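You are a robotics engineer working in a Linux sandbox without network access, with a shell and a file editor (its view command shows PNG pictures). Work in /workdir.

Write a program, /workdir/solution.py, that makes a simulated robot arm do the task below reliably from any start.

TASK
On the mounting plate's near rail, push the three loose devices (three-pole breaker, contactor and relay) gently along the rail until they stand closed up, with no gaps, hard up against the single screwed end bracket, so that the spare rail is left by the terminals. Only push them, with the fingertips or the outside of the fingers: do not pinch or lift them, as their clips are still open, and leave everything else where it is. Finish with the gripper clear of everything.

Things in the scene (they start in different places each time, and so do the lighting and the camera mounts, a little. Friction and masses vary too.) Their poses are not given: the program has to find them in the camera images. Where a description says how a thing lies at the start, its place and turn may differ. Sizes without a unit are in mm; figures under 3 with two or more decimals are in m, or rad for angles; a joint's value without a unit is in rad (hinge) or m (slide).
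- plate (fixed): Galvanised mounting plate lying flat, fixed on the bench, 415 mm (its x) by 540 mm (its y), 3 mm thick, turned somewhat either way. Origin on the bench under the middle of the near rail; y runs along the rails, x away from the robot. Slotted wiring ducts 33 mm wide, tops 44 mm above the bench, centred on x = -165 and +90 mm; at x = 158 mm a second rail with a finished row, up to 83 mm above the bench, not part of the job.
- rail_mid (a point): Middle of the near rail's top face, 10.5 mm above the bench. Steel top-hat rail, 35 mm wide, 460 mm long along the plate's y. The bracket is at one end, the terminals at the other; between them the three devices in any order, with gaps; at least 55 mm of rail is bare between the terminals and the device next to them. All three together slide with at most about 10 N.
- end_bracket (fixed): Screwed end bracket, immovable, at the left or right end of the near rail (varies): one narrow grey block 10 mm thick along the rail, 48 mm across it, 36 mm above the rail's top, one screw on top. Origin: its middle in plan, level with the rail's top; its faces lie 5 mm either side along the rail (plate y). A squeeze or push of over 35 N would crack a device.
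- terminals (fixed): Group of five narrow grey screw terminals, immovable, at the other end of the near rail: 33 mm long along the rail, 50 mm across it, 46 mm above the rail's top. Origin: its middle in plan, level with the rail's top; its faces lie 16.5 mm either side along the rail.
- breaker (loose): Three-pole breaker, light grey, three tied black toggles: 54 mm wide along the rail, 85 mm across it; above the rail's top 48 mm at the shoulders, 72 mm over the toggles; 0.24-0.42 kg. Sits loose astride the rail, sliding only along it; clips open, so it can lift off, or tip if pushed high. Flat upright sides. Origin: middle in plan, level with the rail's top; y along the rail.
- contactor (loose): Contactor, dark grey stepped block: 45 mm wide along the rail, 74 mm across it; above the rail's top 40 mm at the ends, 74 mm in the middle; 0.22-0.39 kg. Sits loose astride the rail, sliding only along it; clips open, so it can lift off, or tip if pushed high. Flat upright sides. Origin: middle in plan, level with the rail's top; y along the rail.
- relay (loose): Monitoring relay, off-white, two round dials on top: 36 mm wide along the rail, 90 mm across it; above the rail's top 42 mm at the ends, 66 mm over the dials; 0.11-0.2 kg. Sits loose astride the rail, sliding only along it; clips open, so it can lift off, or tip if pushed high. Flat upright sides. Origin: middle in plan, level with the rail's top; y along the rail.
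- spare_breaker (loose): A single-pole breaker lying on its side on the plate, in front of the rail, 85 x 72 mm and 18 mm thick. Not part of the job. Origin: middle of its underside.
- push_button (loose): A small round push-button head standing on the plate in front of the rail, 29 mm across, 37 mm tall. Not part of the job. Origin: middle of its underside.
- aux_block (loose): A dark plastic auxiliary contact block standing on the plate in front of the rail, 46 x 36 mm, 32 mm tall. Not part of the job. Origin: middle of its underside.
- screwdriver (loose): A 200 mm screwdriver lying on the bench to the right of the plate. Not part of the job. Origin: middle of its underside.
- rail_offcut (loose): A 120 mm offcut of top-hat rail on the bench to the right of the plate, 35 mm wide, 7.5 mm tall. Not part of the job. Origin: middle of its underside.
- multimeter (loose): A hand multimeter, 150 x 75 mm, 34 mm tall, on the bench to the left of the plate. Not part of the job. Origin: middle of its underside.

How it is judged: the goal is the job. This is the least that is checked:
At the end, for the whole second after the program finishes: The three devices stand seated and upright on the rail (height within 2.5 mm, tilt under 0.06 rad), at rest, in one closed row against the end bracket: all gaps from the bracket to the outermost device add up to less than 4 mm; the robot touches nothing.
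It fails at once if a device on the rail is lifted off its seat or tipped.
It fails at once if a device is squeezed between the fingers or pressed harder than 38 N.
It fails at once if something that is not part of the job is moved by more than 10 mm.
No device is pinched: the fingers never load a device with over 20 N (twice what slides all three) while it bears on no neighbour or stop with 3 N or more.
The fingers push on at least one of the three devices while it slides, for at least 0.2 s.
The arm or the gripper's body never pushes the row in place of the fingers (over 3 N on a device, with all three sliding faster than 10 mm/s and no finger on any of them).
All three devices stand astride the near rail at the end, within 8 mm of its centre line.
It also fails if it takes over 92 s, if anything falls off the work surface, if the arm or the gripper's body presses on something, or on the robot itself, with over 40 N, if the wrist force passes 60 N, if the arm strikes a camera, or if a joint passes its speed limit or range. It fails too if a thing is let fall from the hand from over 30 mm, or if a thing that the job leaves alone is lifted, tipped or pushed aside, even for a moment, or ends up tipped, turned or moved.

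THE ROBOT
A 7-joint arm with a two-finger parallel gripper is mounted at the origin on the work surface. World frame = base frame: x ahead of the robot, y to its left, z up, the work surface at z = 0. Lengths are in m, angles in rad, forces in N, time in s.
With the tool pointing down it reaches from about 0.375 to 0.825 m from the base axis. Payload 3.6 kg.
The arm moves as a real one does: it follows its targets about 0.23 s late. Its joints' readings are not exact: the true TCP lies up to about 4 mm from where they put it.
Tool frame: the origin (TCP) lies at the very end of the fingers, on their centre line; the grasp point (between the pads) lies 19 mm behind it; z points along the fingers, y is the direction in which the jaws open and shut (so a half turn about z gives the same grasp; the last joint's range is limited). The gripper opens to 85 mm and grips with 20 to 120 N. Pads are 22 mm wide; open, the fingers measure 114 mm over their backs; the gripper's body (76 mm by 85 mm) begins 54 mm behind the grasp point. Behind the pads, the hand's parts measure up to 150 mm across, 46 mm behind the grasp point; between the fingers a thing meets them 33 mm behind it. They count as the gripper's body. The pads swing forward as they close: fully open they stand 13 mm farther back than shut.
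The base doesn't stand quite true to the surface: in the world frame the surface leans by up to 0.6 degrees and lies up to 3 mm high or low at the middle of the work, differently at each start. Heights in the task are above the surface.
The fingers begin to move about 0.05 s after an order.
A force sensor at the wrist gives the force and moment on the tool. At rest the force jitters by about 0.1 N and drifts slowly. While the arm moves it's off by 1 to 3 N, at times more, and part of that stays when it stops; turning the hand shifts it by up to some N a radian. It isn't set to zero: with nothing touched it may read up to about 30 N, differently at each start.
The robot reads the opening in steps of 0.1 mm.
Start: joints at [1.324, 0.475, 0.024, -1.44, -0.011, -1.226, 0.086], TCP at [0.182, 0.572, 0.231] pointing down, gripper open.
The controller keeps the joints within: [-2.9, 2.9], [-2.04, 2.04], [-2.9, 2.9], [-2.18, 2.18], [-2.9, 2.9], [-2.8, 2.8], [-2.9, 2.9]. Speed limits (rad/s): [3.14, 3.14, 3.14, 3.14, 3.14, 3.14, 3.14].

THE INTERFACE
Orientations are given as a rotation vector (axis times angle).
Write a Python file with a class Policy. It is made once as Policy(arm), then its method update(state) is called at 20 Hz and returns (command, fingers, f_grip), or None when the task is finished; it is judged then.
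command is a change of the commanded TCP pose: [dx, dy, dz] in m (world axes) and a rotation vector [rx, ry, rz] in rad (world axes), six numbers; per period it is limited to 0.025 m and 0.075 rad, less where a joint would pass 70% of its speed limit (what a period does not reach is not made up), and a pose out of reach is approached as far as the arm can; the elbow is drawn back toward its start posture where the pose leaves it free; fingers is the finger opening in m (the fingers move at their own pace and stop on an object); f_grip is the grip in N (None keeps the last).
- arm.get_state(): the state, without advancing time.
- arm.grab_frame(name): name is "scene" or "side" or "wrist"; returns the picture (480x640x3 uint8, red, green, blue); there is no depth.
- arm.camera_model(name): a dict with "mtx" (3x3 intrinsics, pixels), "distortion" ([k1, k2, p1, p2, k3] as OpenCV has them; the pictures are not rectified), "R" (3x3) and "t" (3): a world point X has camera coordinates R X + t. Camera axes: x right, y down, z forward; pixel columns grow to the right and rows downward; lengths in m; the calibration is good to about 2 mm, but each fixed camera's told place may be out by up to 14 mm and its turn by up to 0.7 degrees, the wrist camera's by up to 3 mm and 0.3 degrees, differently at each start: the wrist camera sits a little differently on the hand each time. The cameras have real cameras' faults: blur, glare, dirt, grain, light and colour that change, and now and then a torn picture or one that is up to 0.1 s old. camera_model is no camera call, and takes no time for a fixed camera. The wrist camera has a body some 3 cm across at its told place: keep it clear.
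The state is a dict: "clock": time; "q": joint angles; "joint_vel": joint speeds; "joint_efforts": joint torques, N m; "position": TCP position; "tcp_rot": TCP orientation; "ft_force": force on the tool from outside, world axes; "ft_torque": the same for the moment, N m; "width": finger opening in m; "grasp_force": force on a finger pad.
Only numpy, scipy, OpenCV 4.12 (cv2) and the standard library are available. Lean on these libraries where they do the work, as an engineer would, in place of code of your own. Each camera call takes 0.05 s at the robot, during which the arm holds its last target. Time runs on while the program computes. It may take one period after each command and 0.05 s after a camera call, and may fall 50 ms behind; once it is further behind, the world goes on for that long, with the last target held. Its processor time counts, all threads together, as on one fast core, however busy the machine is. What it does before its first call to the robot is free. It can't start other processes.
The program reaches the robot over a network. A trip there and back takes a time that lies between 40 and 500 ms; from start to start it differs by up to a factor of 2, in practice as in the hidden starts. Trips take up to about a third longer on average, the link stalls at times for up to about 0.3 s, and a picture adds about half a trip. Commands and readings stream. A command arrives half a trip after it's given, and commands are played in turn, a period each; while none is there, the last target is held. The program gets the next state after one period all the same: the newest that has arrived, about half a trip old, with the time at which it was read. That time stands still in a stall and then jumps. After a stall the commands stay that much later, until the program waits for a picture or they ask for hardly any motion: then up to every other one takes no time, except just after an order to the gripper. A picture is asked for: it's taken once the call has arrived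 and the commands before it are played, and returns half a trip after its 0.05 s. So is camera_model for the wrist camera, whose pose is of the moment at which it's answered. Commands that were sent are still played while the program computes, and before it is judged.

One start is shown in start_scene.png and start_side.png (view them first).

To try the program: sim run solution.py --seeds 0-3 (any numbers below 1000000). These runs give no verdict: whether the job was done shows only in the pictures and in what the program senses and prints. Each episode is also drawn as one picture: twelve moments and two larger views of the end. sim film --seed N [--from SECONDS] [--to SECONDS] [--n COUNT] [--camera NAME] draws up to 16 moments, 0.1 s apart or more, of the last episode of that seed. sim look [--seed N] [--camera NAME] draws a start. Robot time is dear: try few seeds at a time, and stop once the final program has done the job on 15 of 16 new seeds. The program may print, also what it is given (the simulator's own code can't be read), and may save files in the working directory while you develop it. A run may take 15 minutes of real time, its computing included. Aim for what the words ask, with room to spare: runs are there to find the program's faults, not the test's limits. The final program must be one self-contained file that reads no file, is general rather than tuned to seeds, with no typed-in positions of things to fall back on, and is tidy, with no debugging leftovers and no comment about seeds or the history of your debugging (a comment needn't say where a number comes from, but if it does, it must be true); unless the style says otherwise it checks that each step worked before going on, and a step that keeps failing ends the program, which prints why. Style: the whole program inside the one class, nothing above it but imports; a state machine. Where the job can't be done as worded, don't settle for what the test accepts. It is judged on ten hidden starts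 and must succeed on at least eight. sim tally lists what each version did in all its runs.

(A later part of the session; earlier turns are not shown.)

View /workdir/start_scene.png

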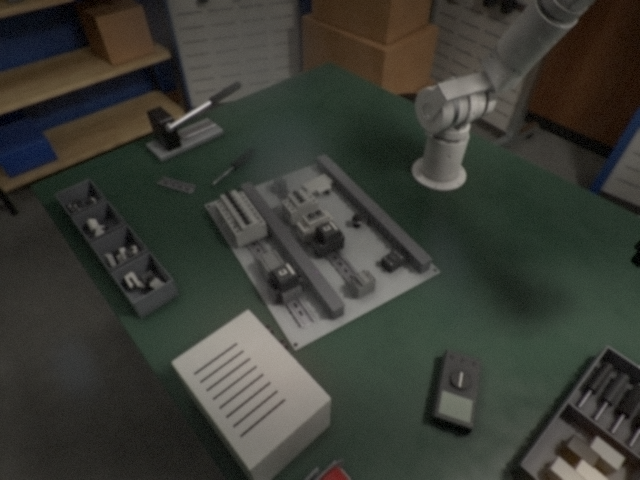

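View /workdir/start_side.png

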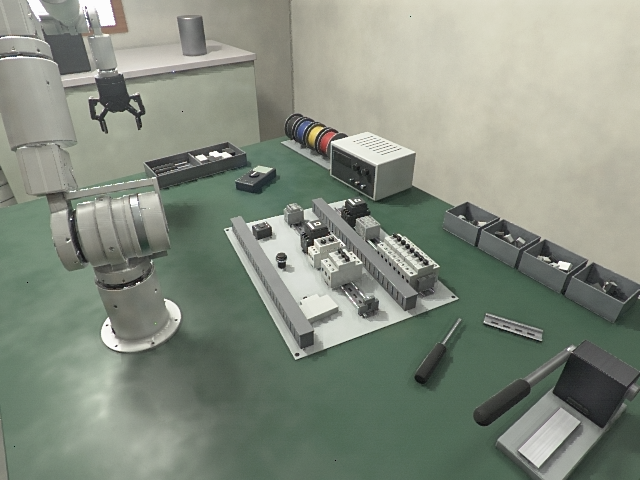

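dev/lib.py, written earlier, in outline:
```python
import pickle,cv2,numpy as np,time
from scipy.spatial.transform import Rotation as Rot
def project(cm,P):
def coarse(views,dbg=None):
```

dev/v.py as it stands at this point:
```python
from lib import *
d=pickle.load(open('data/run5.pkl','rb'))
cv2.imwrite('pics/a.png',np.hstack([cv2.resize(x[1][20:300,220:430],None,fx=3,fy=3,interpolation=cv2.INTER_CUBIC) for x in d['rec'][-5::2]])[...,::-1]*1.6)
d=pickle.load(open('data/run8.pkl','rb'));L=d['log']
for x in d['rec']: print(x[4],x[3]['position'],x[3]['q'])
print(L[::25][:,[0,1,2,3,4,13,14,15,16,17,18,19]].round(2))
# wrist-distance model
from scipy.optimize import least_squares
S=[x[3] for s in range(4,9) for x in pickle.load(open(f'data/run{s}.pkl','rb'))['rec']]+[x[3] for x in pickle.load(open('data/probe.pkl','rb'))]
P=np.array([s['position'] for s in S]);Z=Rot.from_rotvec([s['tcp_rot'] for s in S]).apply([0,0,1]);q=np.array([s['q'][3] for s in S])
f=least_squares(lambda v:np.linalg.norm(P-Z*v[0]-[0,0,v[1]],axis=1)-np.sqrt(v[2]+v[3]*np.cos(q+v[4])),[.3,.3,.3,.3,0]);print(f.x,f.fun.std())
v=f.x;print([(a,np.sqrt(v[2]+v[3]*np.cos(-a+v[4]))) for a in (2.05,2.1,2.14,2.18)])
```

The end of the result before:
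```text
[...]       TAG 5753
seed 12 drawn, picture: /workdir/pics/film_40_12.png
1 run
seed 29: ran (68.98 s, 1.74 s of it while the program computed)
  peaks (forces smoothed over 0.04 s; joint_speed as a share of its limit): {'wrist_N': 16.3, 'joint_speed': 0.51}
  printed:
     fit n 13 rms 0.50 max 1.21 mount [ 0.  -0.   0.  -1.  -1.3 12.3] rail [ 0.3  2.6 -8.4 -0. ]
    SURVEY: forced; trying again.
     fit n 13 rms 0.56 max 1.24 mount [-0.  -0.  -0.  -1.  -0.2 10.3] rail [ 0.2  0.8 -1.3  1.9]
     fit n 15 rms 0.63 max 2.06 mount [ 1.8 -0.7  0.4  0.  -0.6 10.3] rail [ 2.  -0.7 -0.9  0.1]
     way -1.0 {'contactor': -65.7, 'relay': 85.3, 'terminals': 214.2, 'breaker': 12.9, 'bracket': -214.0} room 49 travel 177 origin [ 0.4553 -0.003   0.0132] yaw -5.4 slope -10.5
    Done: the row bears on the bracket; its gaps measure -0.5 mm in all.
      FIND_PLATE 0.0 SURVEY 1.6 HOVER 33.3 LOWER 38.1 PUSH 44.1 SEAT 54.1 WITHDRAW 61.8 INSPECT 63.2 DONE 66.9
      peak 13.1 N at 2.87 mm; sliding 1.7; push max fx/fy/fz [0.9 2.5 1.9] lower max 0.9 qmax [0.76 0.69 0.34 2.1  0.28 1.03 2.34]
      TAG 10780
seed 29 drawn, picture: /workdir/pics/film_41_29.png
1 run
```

```bash
cd /workdir; awk 'length>120' solution.py; sim run solution.py --seeds 1000-1003
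```

```text
seed 1000: ran (55.78 s, 0.98 s of it while the program computed)
  peaks (forces smoothed over 0.04 s; joint_speed as a share of its limit): {'wrist_N': 20.57, 'joint_speed': 0.58}
  printed:
    Done: the row bears on the bracket; its gaps measure 0.2 mm in all.
seed 1001: ran (56.86 s, 0.99 s of it while the program computed)
  peaks (forces smoothed over 0.04 s; joint_speed as a share of its limit): {'wrist_N': 13.33, 'joint_speed': 0.49}
  printed:
    Done: the row bears on the bracket; its gaps measure -0.1 mm in all.
seed 1002: ran (56.25 s, 0.99 s of it while the program computed)
  peaks (forces smoothed over 0.04 s; joint_speed as a share of its limit): {'wrist_N': 17.51, 'joint_speed': 0.56}
  printed:
    Done: the row bears on the bracket; its gaps measure 0.5 mm in all.
seed 1003: ran (54.14 s, 1.0 s of it while the program computed)
  peaks (forces smoothed over 0.04 s; joint_speed as a share of its limit): {'wrist_N': 18.03, 'joint_speed': 0.6}
  printed:
    Done: the row bears on the bracket; its gaps measure -0.1 mm in all.
seed 1000 drawn, picture: /workdir/pics/film_45_1000.png
seed 1001 drawn, picture: /workdir/pics/film_45_1001.png
seed 1002 drawn, picture: /workdir/pics/film_45_1002.png
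seed 1003 drawn, picture: /workdir/pics/film_45_1003.png
4 run
```

View /workdir/pics/film_45_1000.png

```bash
cd /workdir; f=$(sim film --seed 1000 --from 28 --to 50 --n 12 --camera wrist | awk '{print $2}'); cp $f pics/a.png
```

View /workdir/pics/a.png

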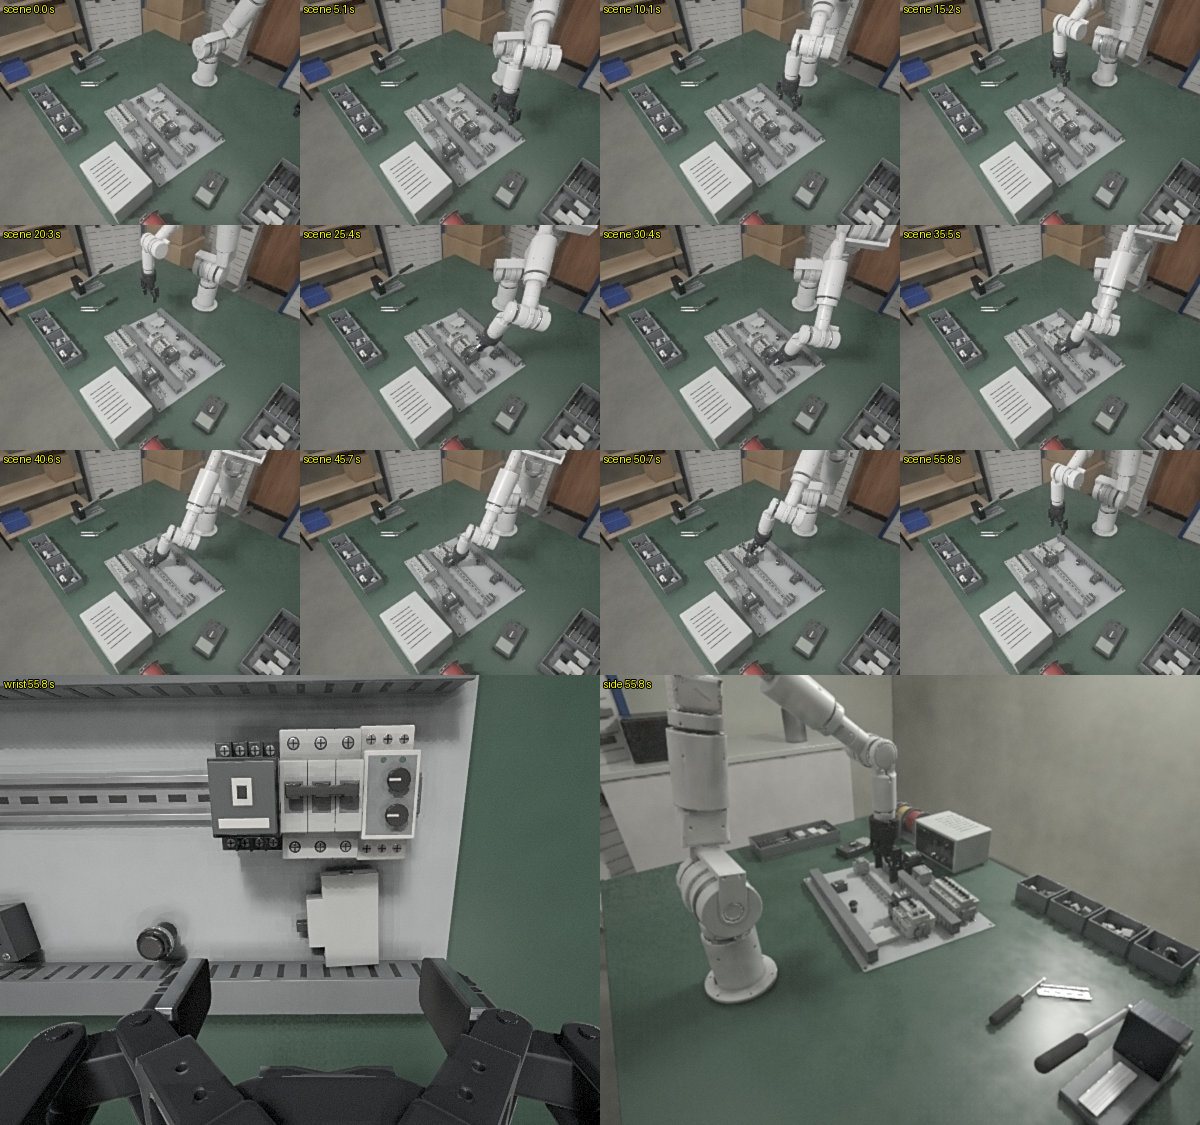

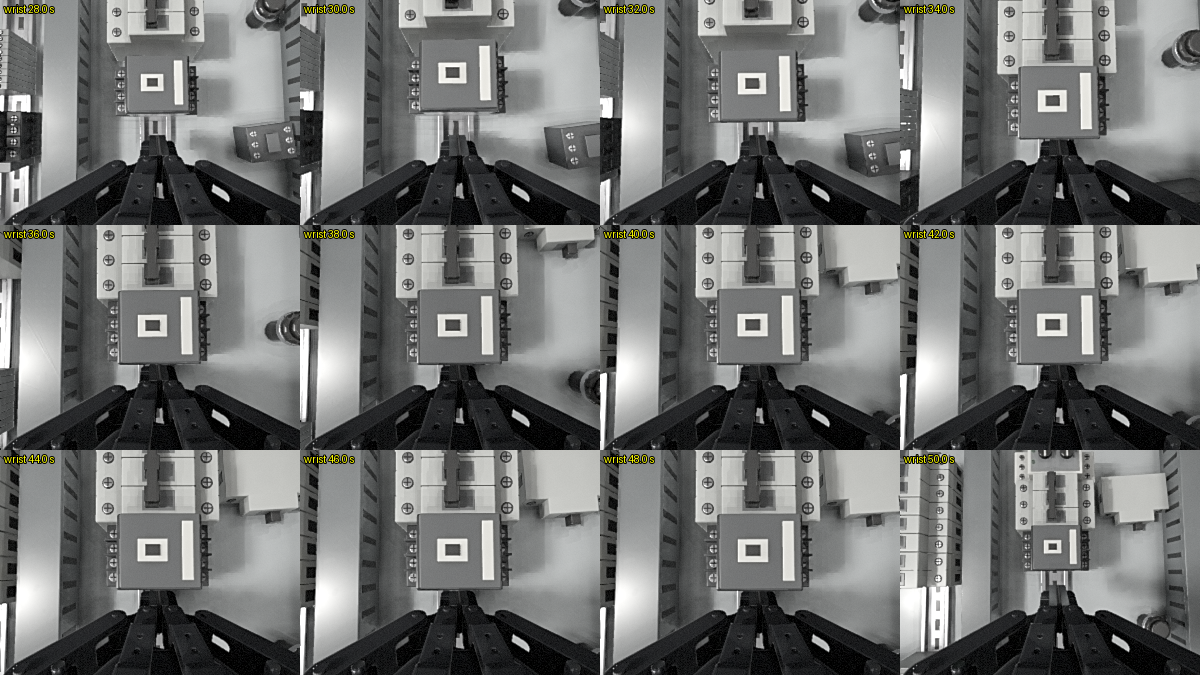

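```bash
cd /workdir; cat > dev/v.py <<'E'
from lib import *
for s in (4,5,6,7,8,10,12,25,29,30):
    d=pickle.load(open(f'data/run{s}.pkl','rb'));L=d['log'];pl=d['info']['place'];way=np.sign(pl['bracket'])
    h=[x for x in d['rec'] if x[4]=='SURVEY'][-1][3];R=Rot.from_rotvec(h['tcp_rot']).as_matrix()@np.diag([1,-1,-1])
    a=L[L[:,1]==4][:8].mean(0);k=L[:,8].argmax();e=L[k-8:k].mean(0)-a;T=R.T@e[10:13];Fy=-way*e[8];Fz=e[9]
    P=L[(L[:,1]>=4)&(L[:,1]<=6)]
    print(s,min(('breaker','contactor','relay'),key=lambda p:way*pl[p]),'contact below sensor %.0f mm'%(1e3*(T[0]-way*.072*Fz)/Fy),'most upward drag %.1f'%np.convolve(P[:,9],np.ones(5)/5).min())
E
python3 dev/v.py; sim run solution.py --seeds 1004-1009 | grep -v drawn
```

```bash
cd /workdir; sim run solution.py --seeds 1010-1015 | grep -v drawn; python3 - <<'E'
import cv2,glob,numpy as np
I=[cv2.imread(glob.glob(f'pics/film_*_{s}.png')[0]) for s in range(1000,1016)]
cv2.imwrite('pics/a.png',np.vstack([np.hstack([im[675:1020,:600] for im in I[i:i+4]]) for i in range(0,16,4)]))
J=[cv2.resize(np.hstack([im[50:210,60:240],im[500:660,960:1140]]),None,fx=1.7,fy=1.7,interpolation=cv2.INTER_CUBIC) for im in I]
cv2.imwrite('pics/b.png',np.vstack([np.hstack(J[i:i+4]) for i in range(0,16,4)]))
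E
sim tally
```

View /workdir/pics/a.png

View /workdir/pics/b.png

```text
4 relay contact below sensor 175 mm most upward drag -1.3
5 relay contact below sensor 175 mm most upward drag -0.3
6 contactor contact below sensor 173 mm most upward drag -0.7
7 breaker contact below sensor 173 mm most upward drag -1.1
8 breaker contact below sensor 172 mm most upward drag -1.7
10 relay contact below sensor 173 mm most upward drag -0.3
12 breaker contact below sensor 173 mm most upward drag -1.1
25 contactor contact below sensor 171 mm most upward drag -1.2
29 relay contact below sensor 168 mm most upward drag -1.2
30 breaker contact below sensor 172 mm most upward drag -0.6
seed 1004: ran (53.81 s, 1.01 s of it while the program computed)
  peaks (forces smoothed over 0.04 s; joint_speed as a share of its limit): {'wrist_N': 18.54, 'joint_speed': 0.5}
  printed:
    Done: the row bears on the bracket; its gaps measure -0.2 mm in all.
seed 1005: ran (58.84 s, 0.98 s of it while the program computed)
  peaks (forces smoothed over 0.04 s; joint_speed as a share of its limit): {'wrist_N': 17.85, 'joint_speed': 0.46}
  printed:
    Done: the row bears on the bracket; its gaps measure -0.3 mm in all.
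seed 1006: ran (53.63 s, 1.03 s of it while the program computed)
  peaks (forces smoothed over 0.04 s; joint_speed as a share of its limit): {'wrist_N': 15.74, 'joint_speed': 0.48}
  printed:
    Done: the row bears on the bracket; its gaps measure -0.3 mm in all.
seed 1007: ran (54.05 s, 1.04 s of it while the program computed)
  peaks (forces smoothed over 0.04 s; joint_speed as a share of its limit): {'wrist_N': 16.45, 'joint_speed': 0.5}
  printed:
    Done: the row bears on the bracket; its gaps measure -0.5 mm in all.
seed 1008: ran (56.73 s, 1.06 s of it while the program computed)
  peaks (forces smoothed over 0.04 s; joint_speed as a share of its limit): {'wrist_N': 18.15, 'joint_speed': 0.56}
  printed:
    Done: the row bears on the bracket; its gaps measure -0.5 mm in all.
seed 1009: ran (56.46 s, 0.97 s of it while the program computed)
  peaks (forces smoothed over 0.04 s; joint_speed as a share of its limit): {'wrist_N': 17.95, 'joint_speed': 0.59}
  printed:
    Done: the row bears on the bracket; its gaps measure -0.7 mm in all.
6 run
```

```text
seed 1010: ran (57.87 s, 1.03 s of it while the program computed)
  peaks (forces smoothed over 0.04 s; joint_speed as a share of its limit): {'wrist_N': 19.51, 'joint_speed': 0.62}
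  printed:
    Done: the row bears on the bracket; its gaps measure 0.0 mm in all.
seed 1011: ran (55.18 s, 1.05 s of it while the program computed)
  peaks (forces smoothed over 0.04 s; joint_speed as a share of its limit): {'wrist_N': 15.8, 'joint_speed': 0.45}
  printed:
    Done: the row bears on the bracket; its gaps measure -0.3 mm in all.
seed 1012: ran (57.4 s, 1.0 s of it while the program computed)
  peaks (forces smoothed over 0.04 s; joint_speed as a share of its limit): {'wrist_N': 18.71, 'joint_speed': 0.51}
  printed:
    Done: the row bears on the bracket; its gaps measure -0.8 mm in all.
seed 1013: ran (56.29 s, 0.98 s of it while the program computed)
  peaks (forces smoothed over 0.04 s; joint_speed as a share of its limit): {'wrist_N': 18.75, 'joint_speed': 0.47}
  printed:
    Done: the row bears on the bracket; its gaps measure -0.2 mm in all.
seed 1014: ran (54.41 s, 1.03 s of it while the program computed)
  peaks (forces smoothed over 0.04 s; joint_speed as a share of its limit): {'wrist_N': 16.17, 'joint_speed': 0.45}
  printed:
    Done: the row bears on the bracket; its gaps measure -0.4 mm in all.
seed 1015: ran (54.32 s, 1.02 s of it while the program computed)
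  peaks (forces smoothed over 0.04 s; joint_speed as a share of its limit): {'wrist_N': 17.23, 'joint_speed': 0.49}
  printed:
    Done: the row bears on the bracket; its gaps measure -0.2 mm in all.
6 run
version 1, dev/probe.py: 1 runs, on seeds 1; peak wrist force 3 N, highest fall 0 mm, largest shift of a thing to be left alone 0 mm
version 2, dev/collect.py: 6 runs, on seeds 2-7; peak wrist force 2 N, highest fall 0 mm, largest shift of a thing to be left alone 0 mm
version 3, dev/dbg.py: 1 runs, on seeds 4; peak wrist force 18 N, highest fall 0 mm, largest shift of a thing to be left alone 0 mm
version 4, dev/dbg.py: 4 runs, on seeds 5-8; peak wrist force 17 N, highest fall 0 mm, largest shift of a thing to be left alone 0 mm
version 5, dev/where.py: 24 runs, on seeds 10-33; peak wrist force 0 N, highest fall 0 mm, largest shift of a thing to be left alone 0 mm
version 6, dev/dbg.py: 3 runs, on seeds 10,25,30; peak wrist force 20 N, highest fall 0 mm, largest shift of a thing to be left alone 0 mm
version 7, dev/dbg.py: 1 runs, on seeds 12; peak wrist force 16 N, highest fall 0 mm, largest shift of a thing to be left alone 0 mm
version 8, dev/dbg.py: 1 runs, on seeds 29; peak wrist force 16 N, highest fall 0 mm, largest shift of a thing to be left alone 0 mm
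version 9, solution.py as it stands: 16 runs, on seeds 1000-1015; peak wrist force 21 N, highest fall 0 mm, largest shift of a thing to be left alone 0 mm
```

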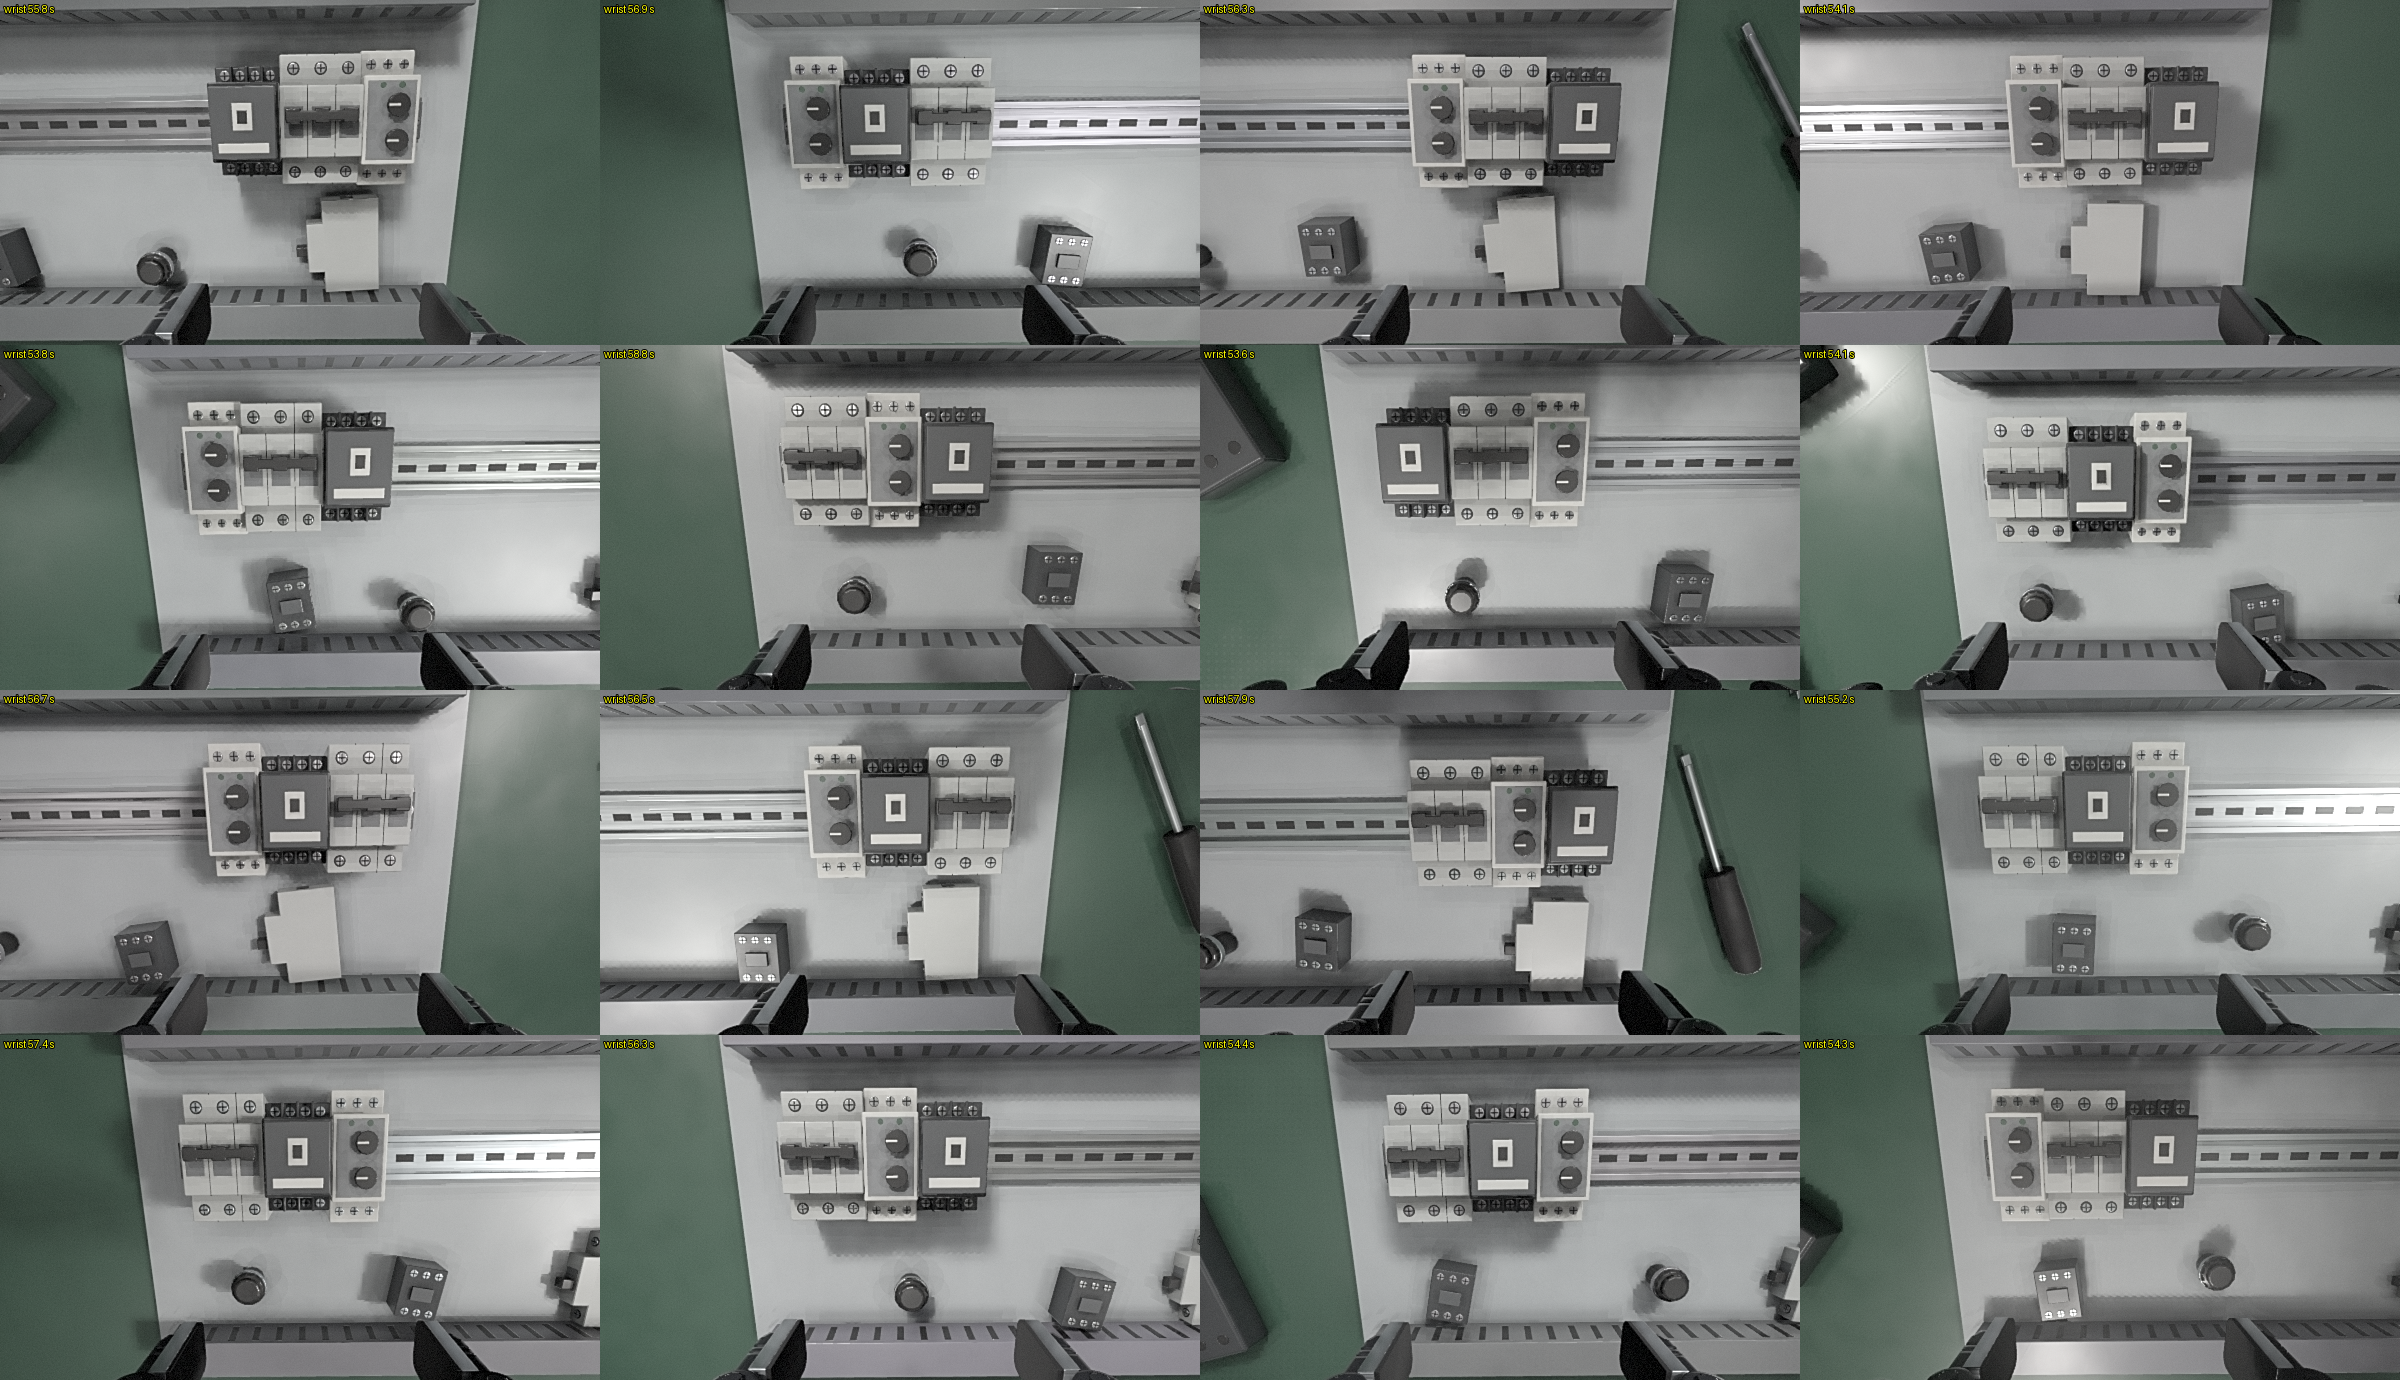

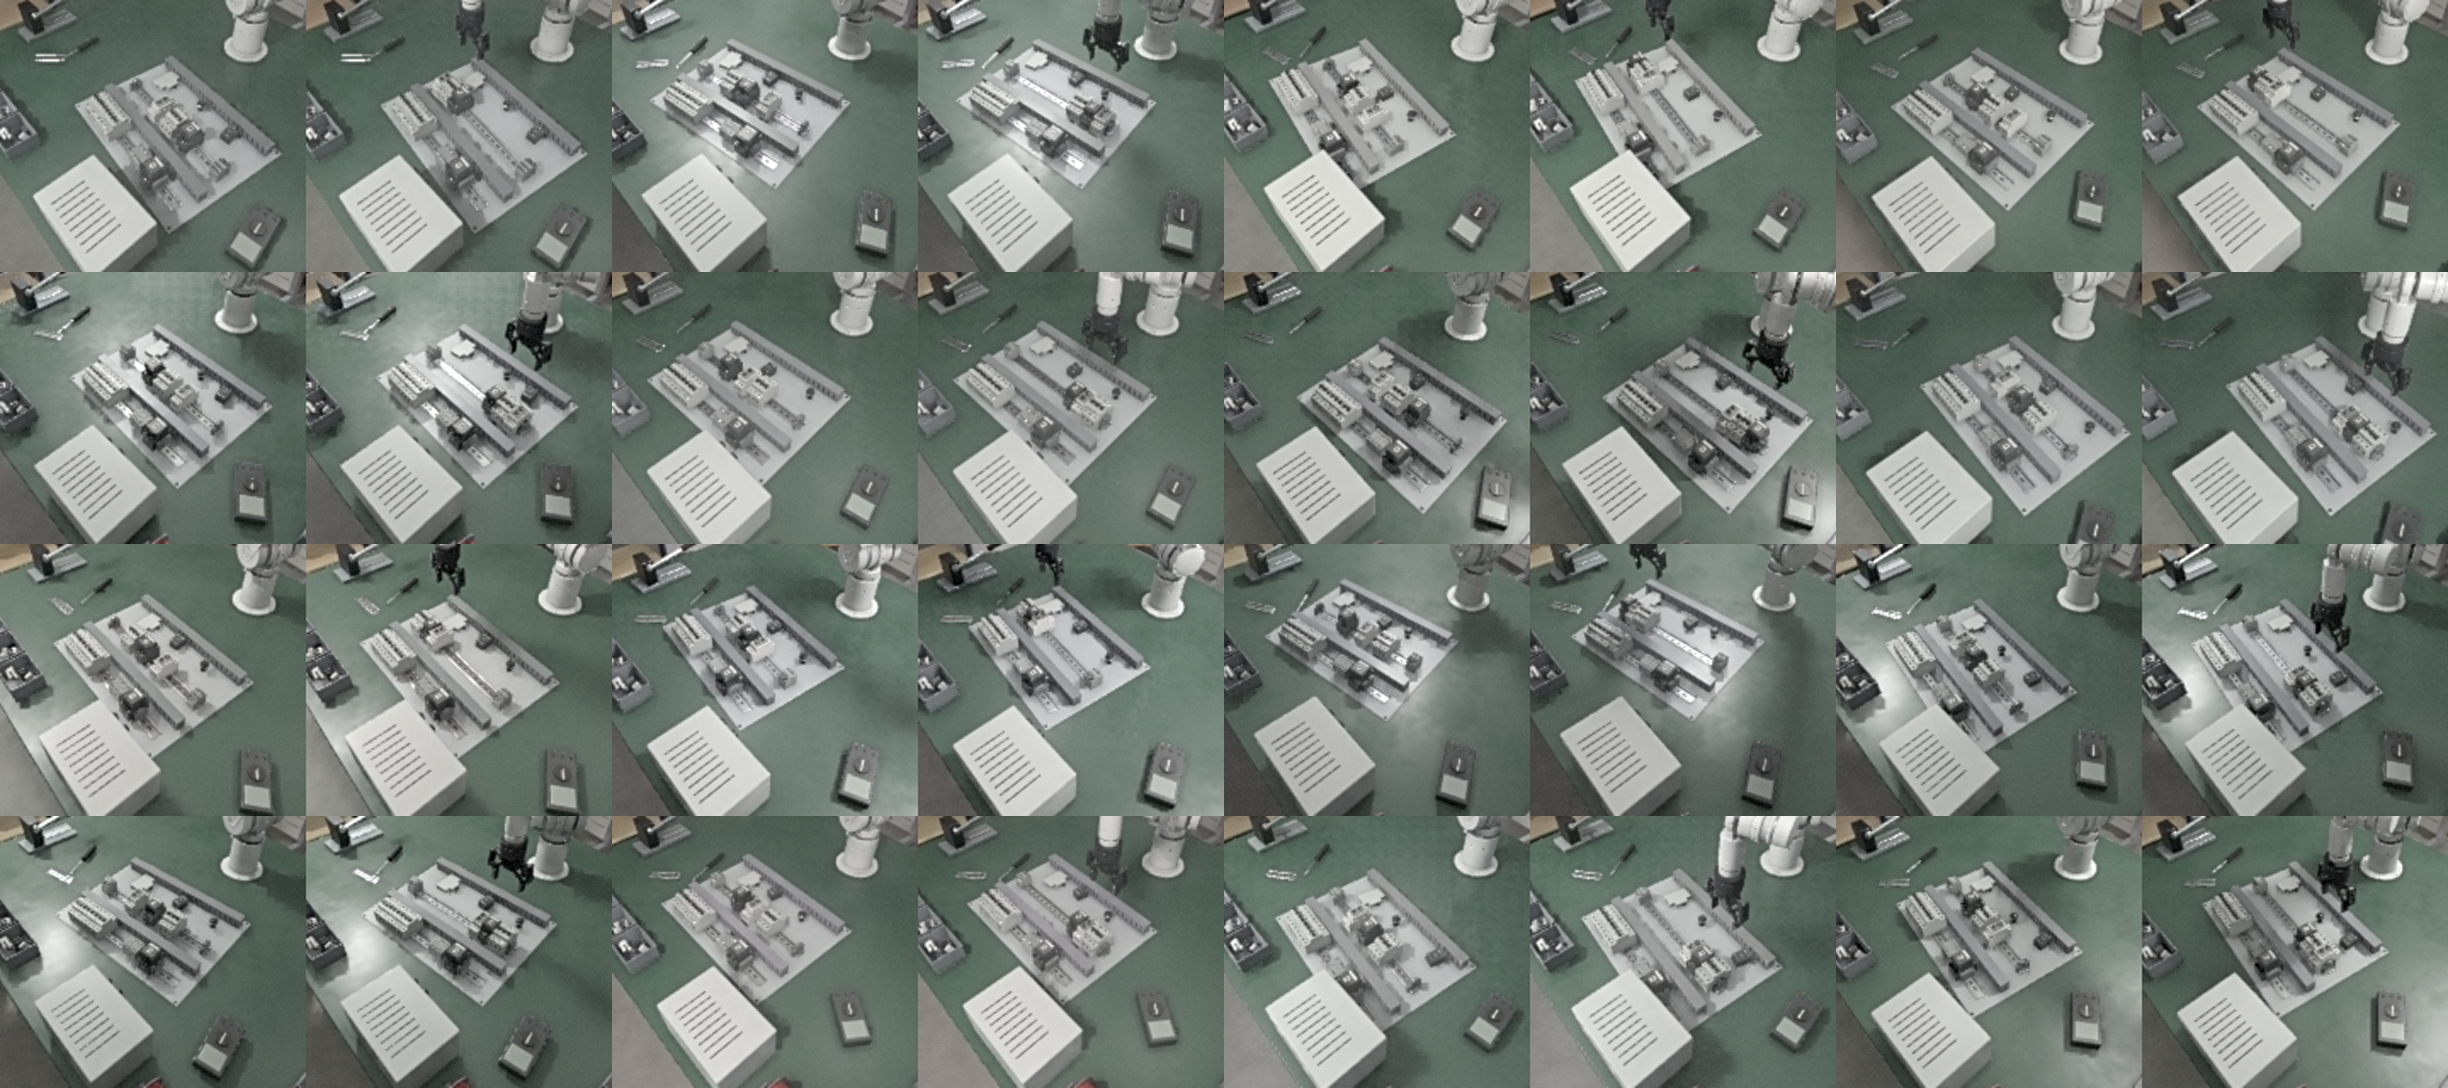

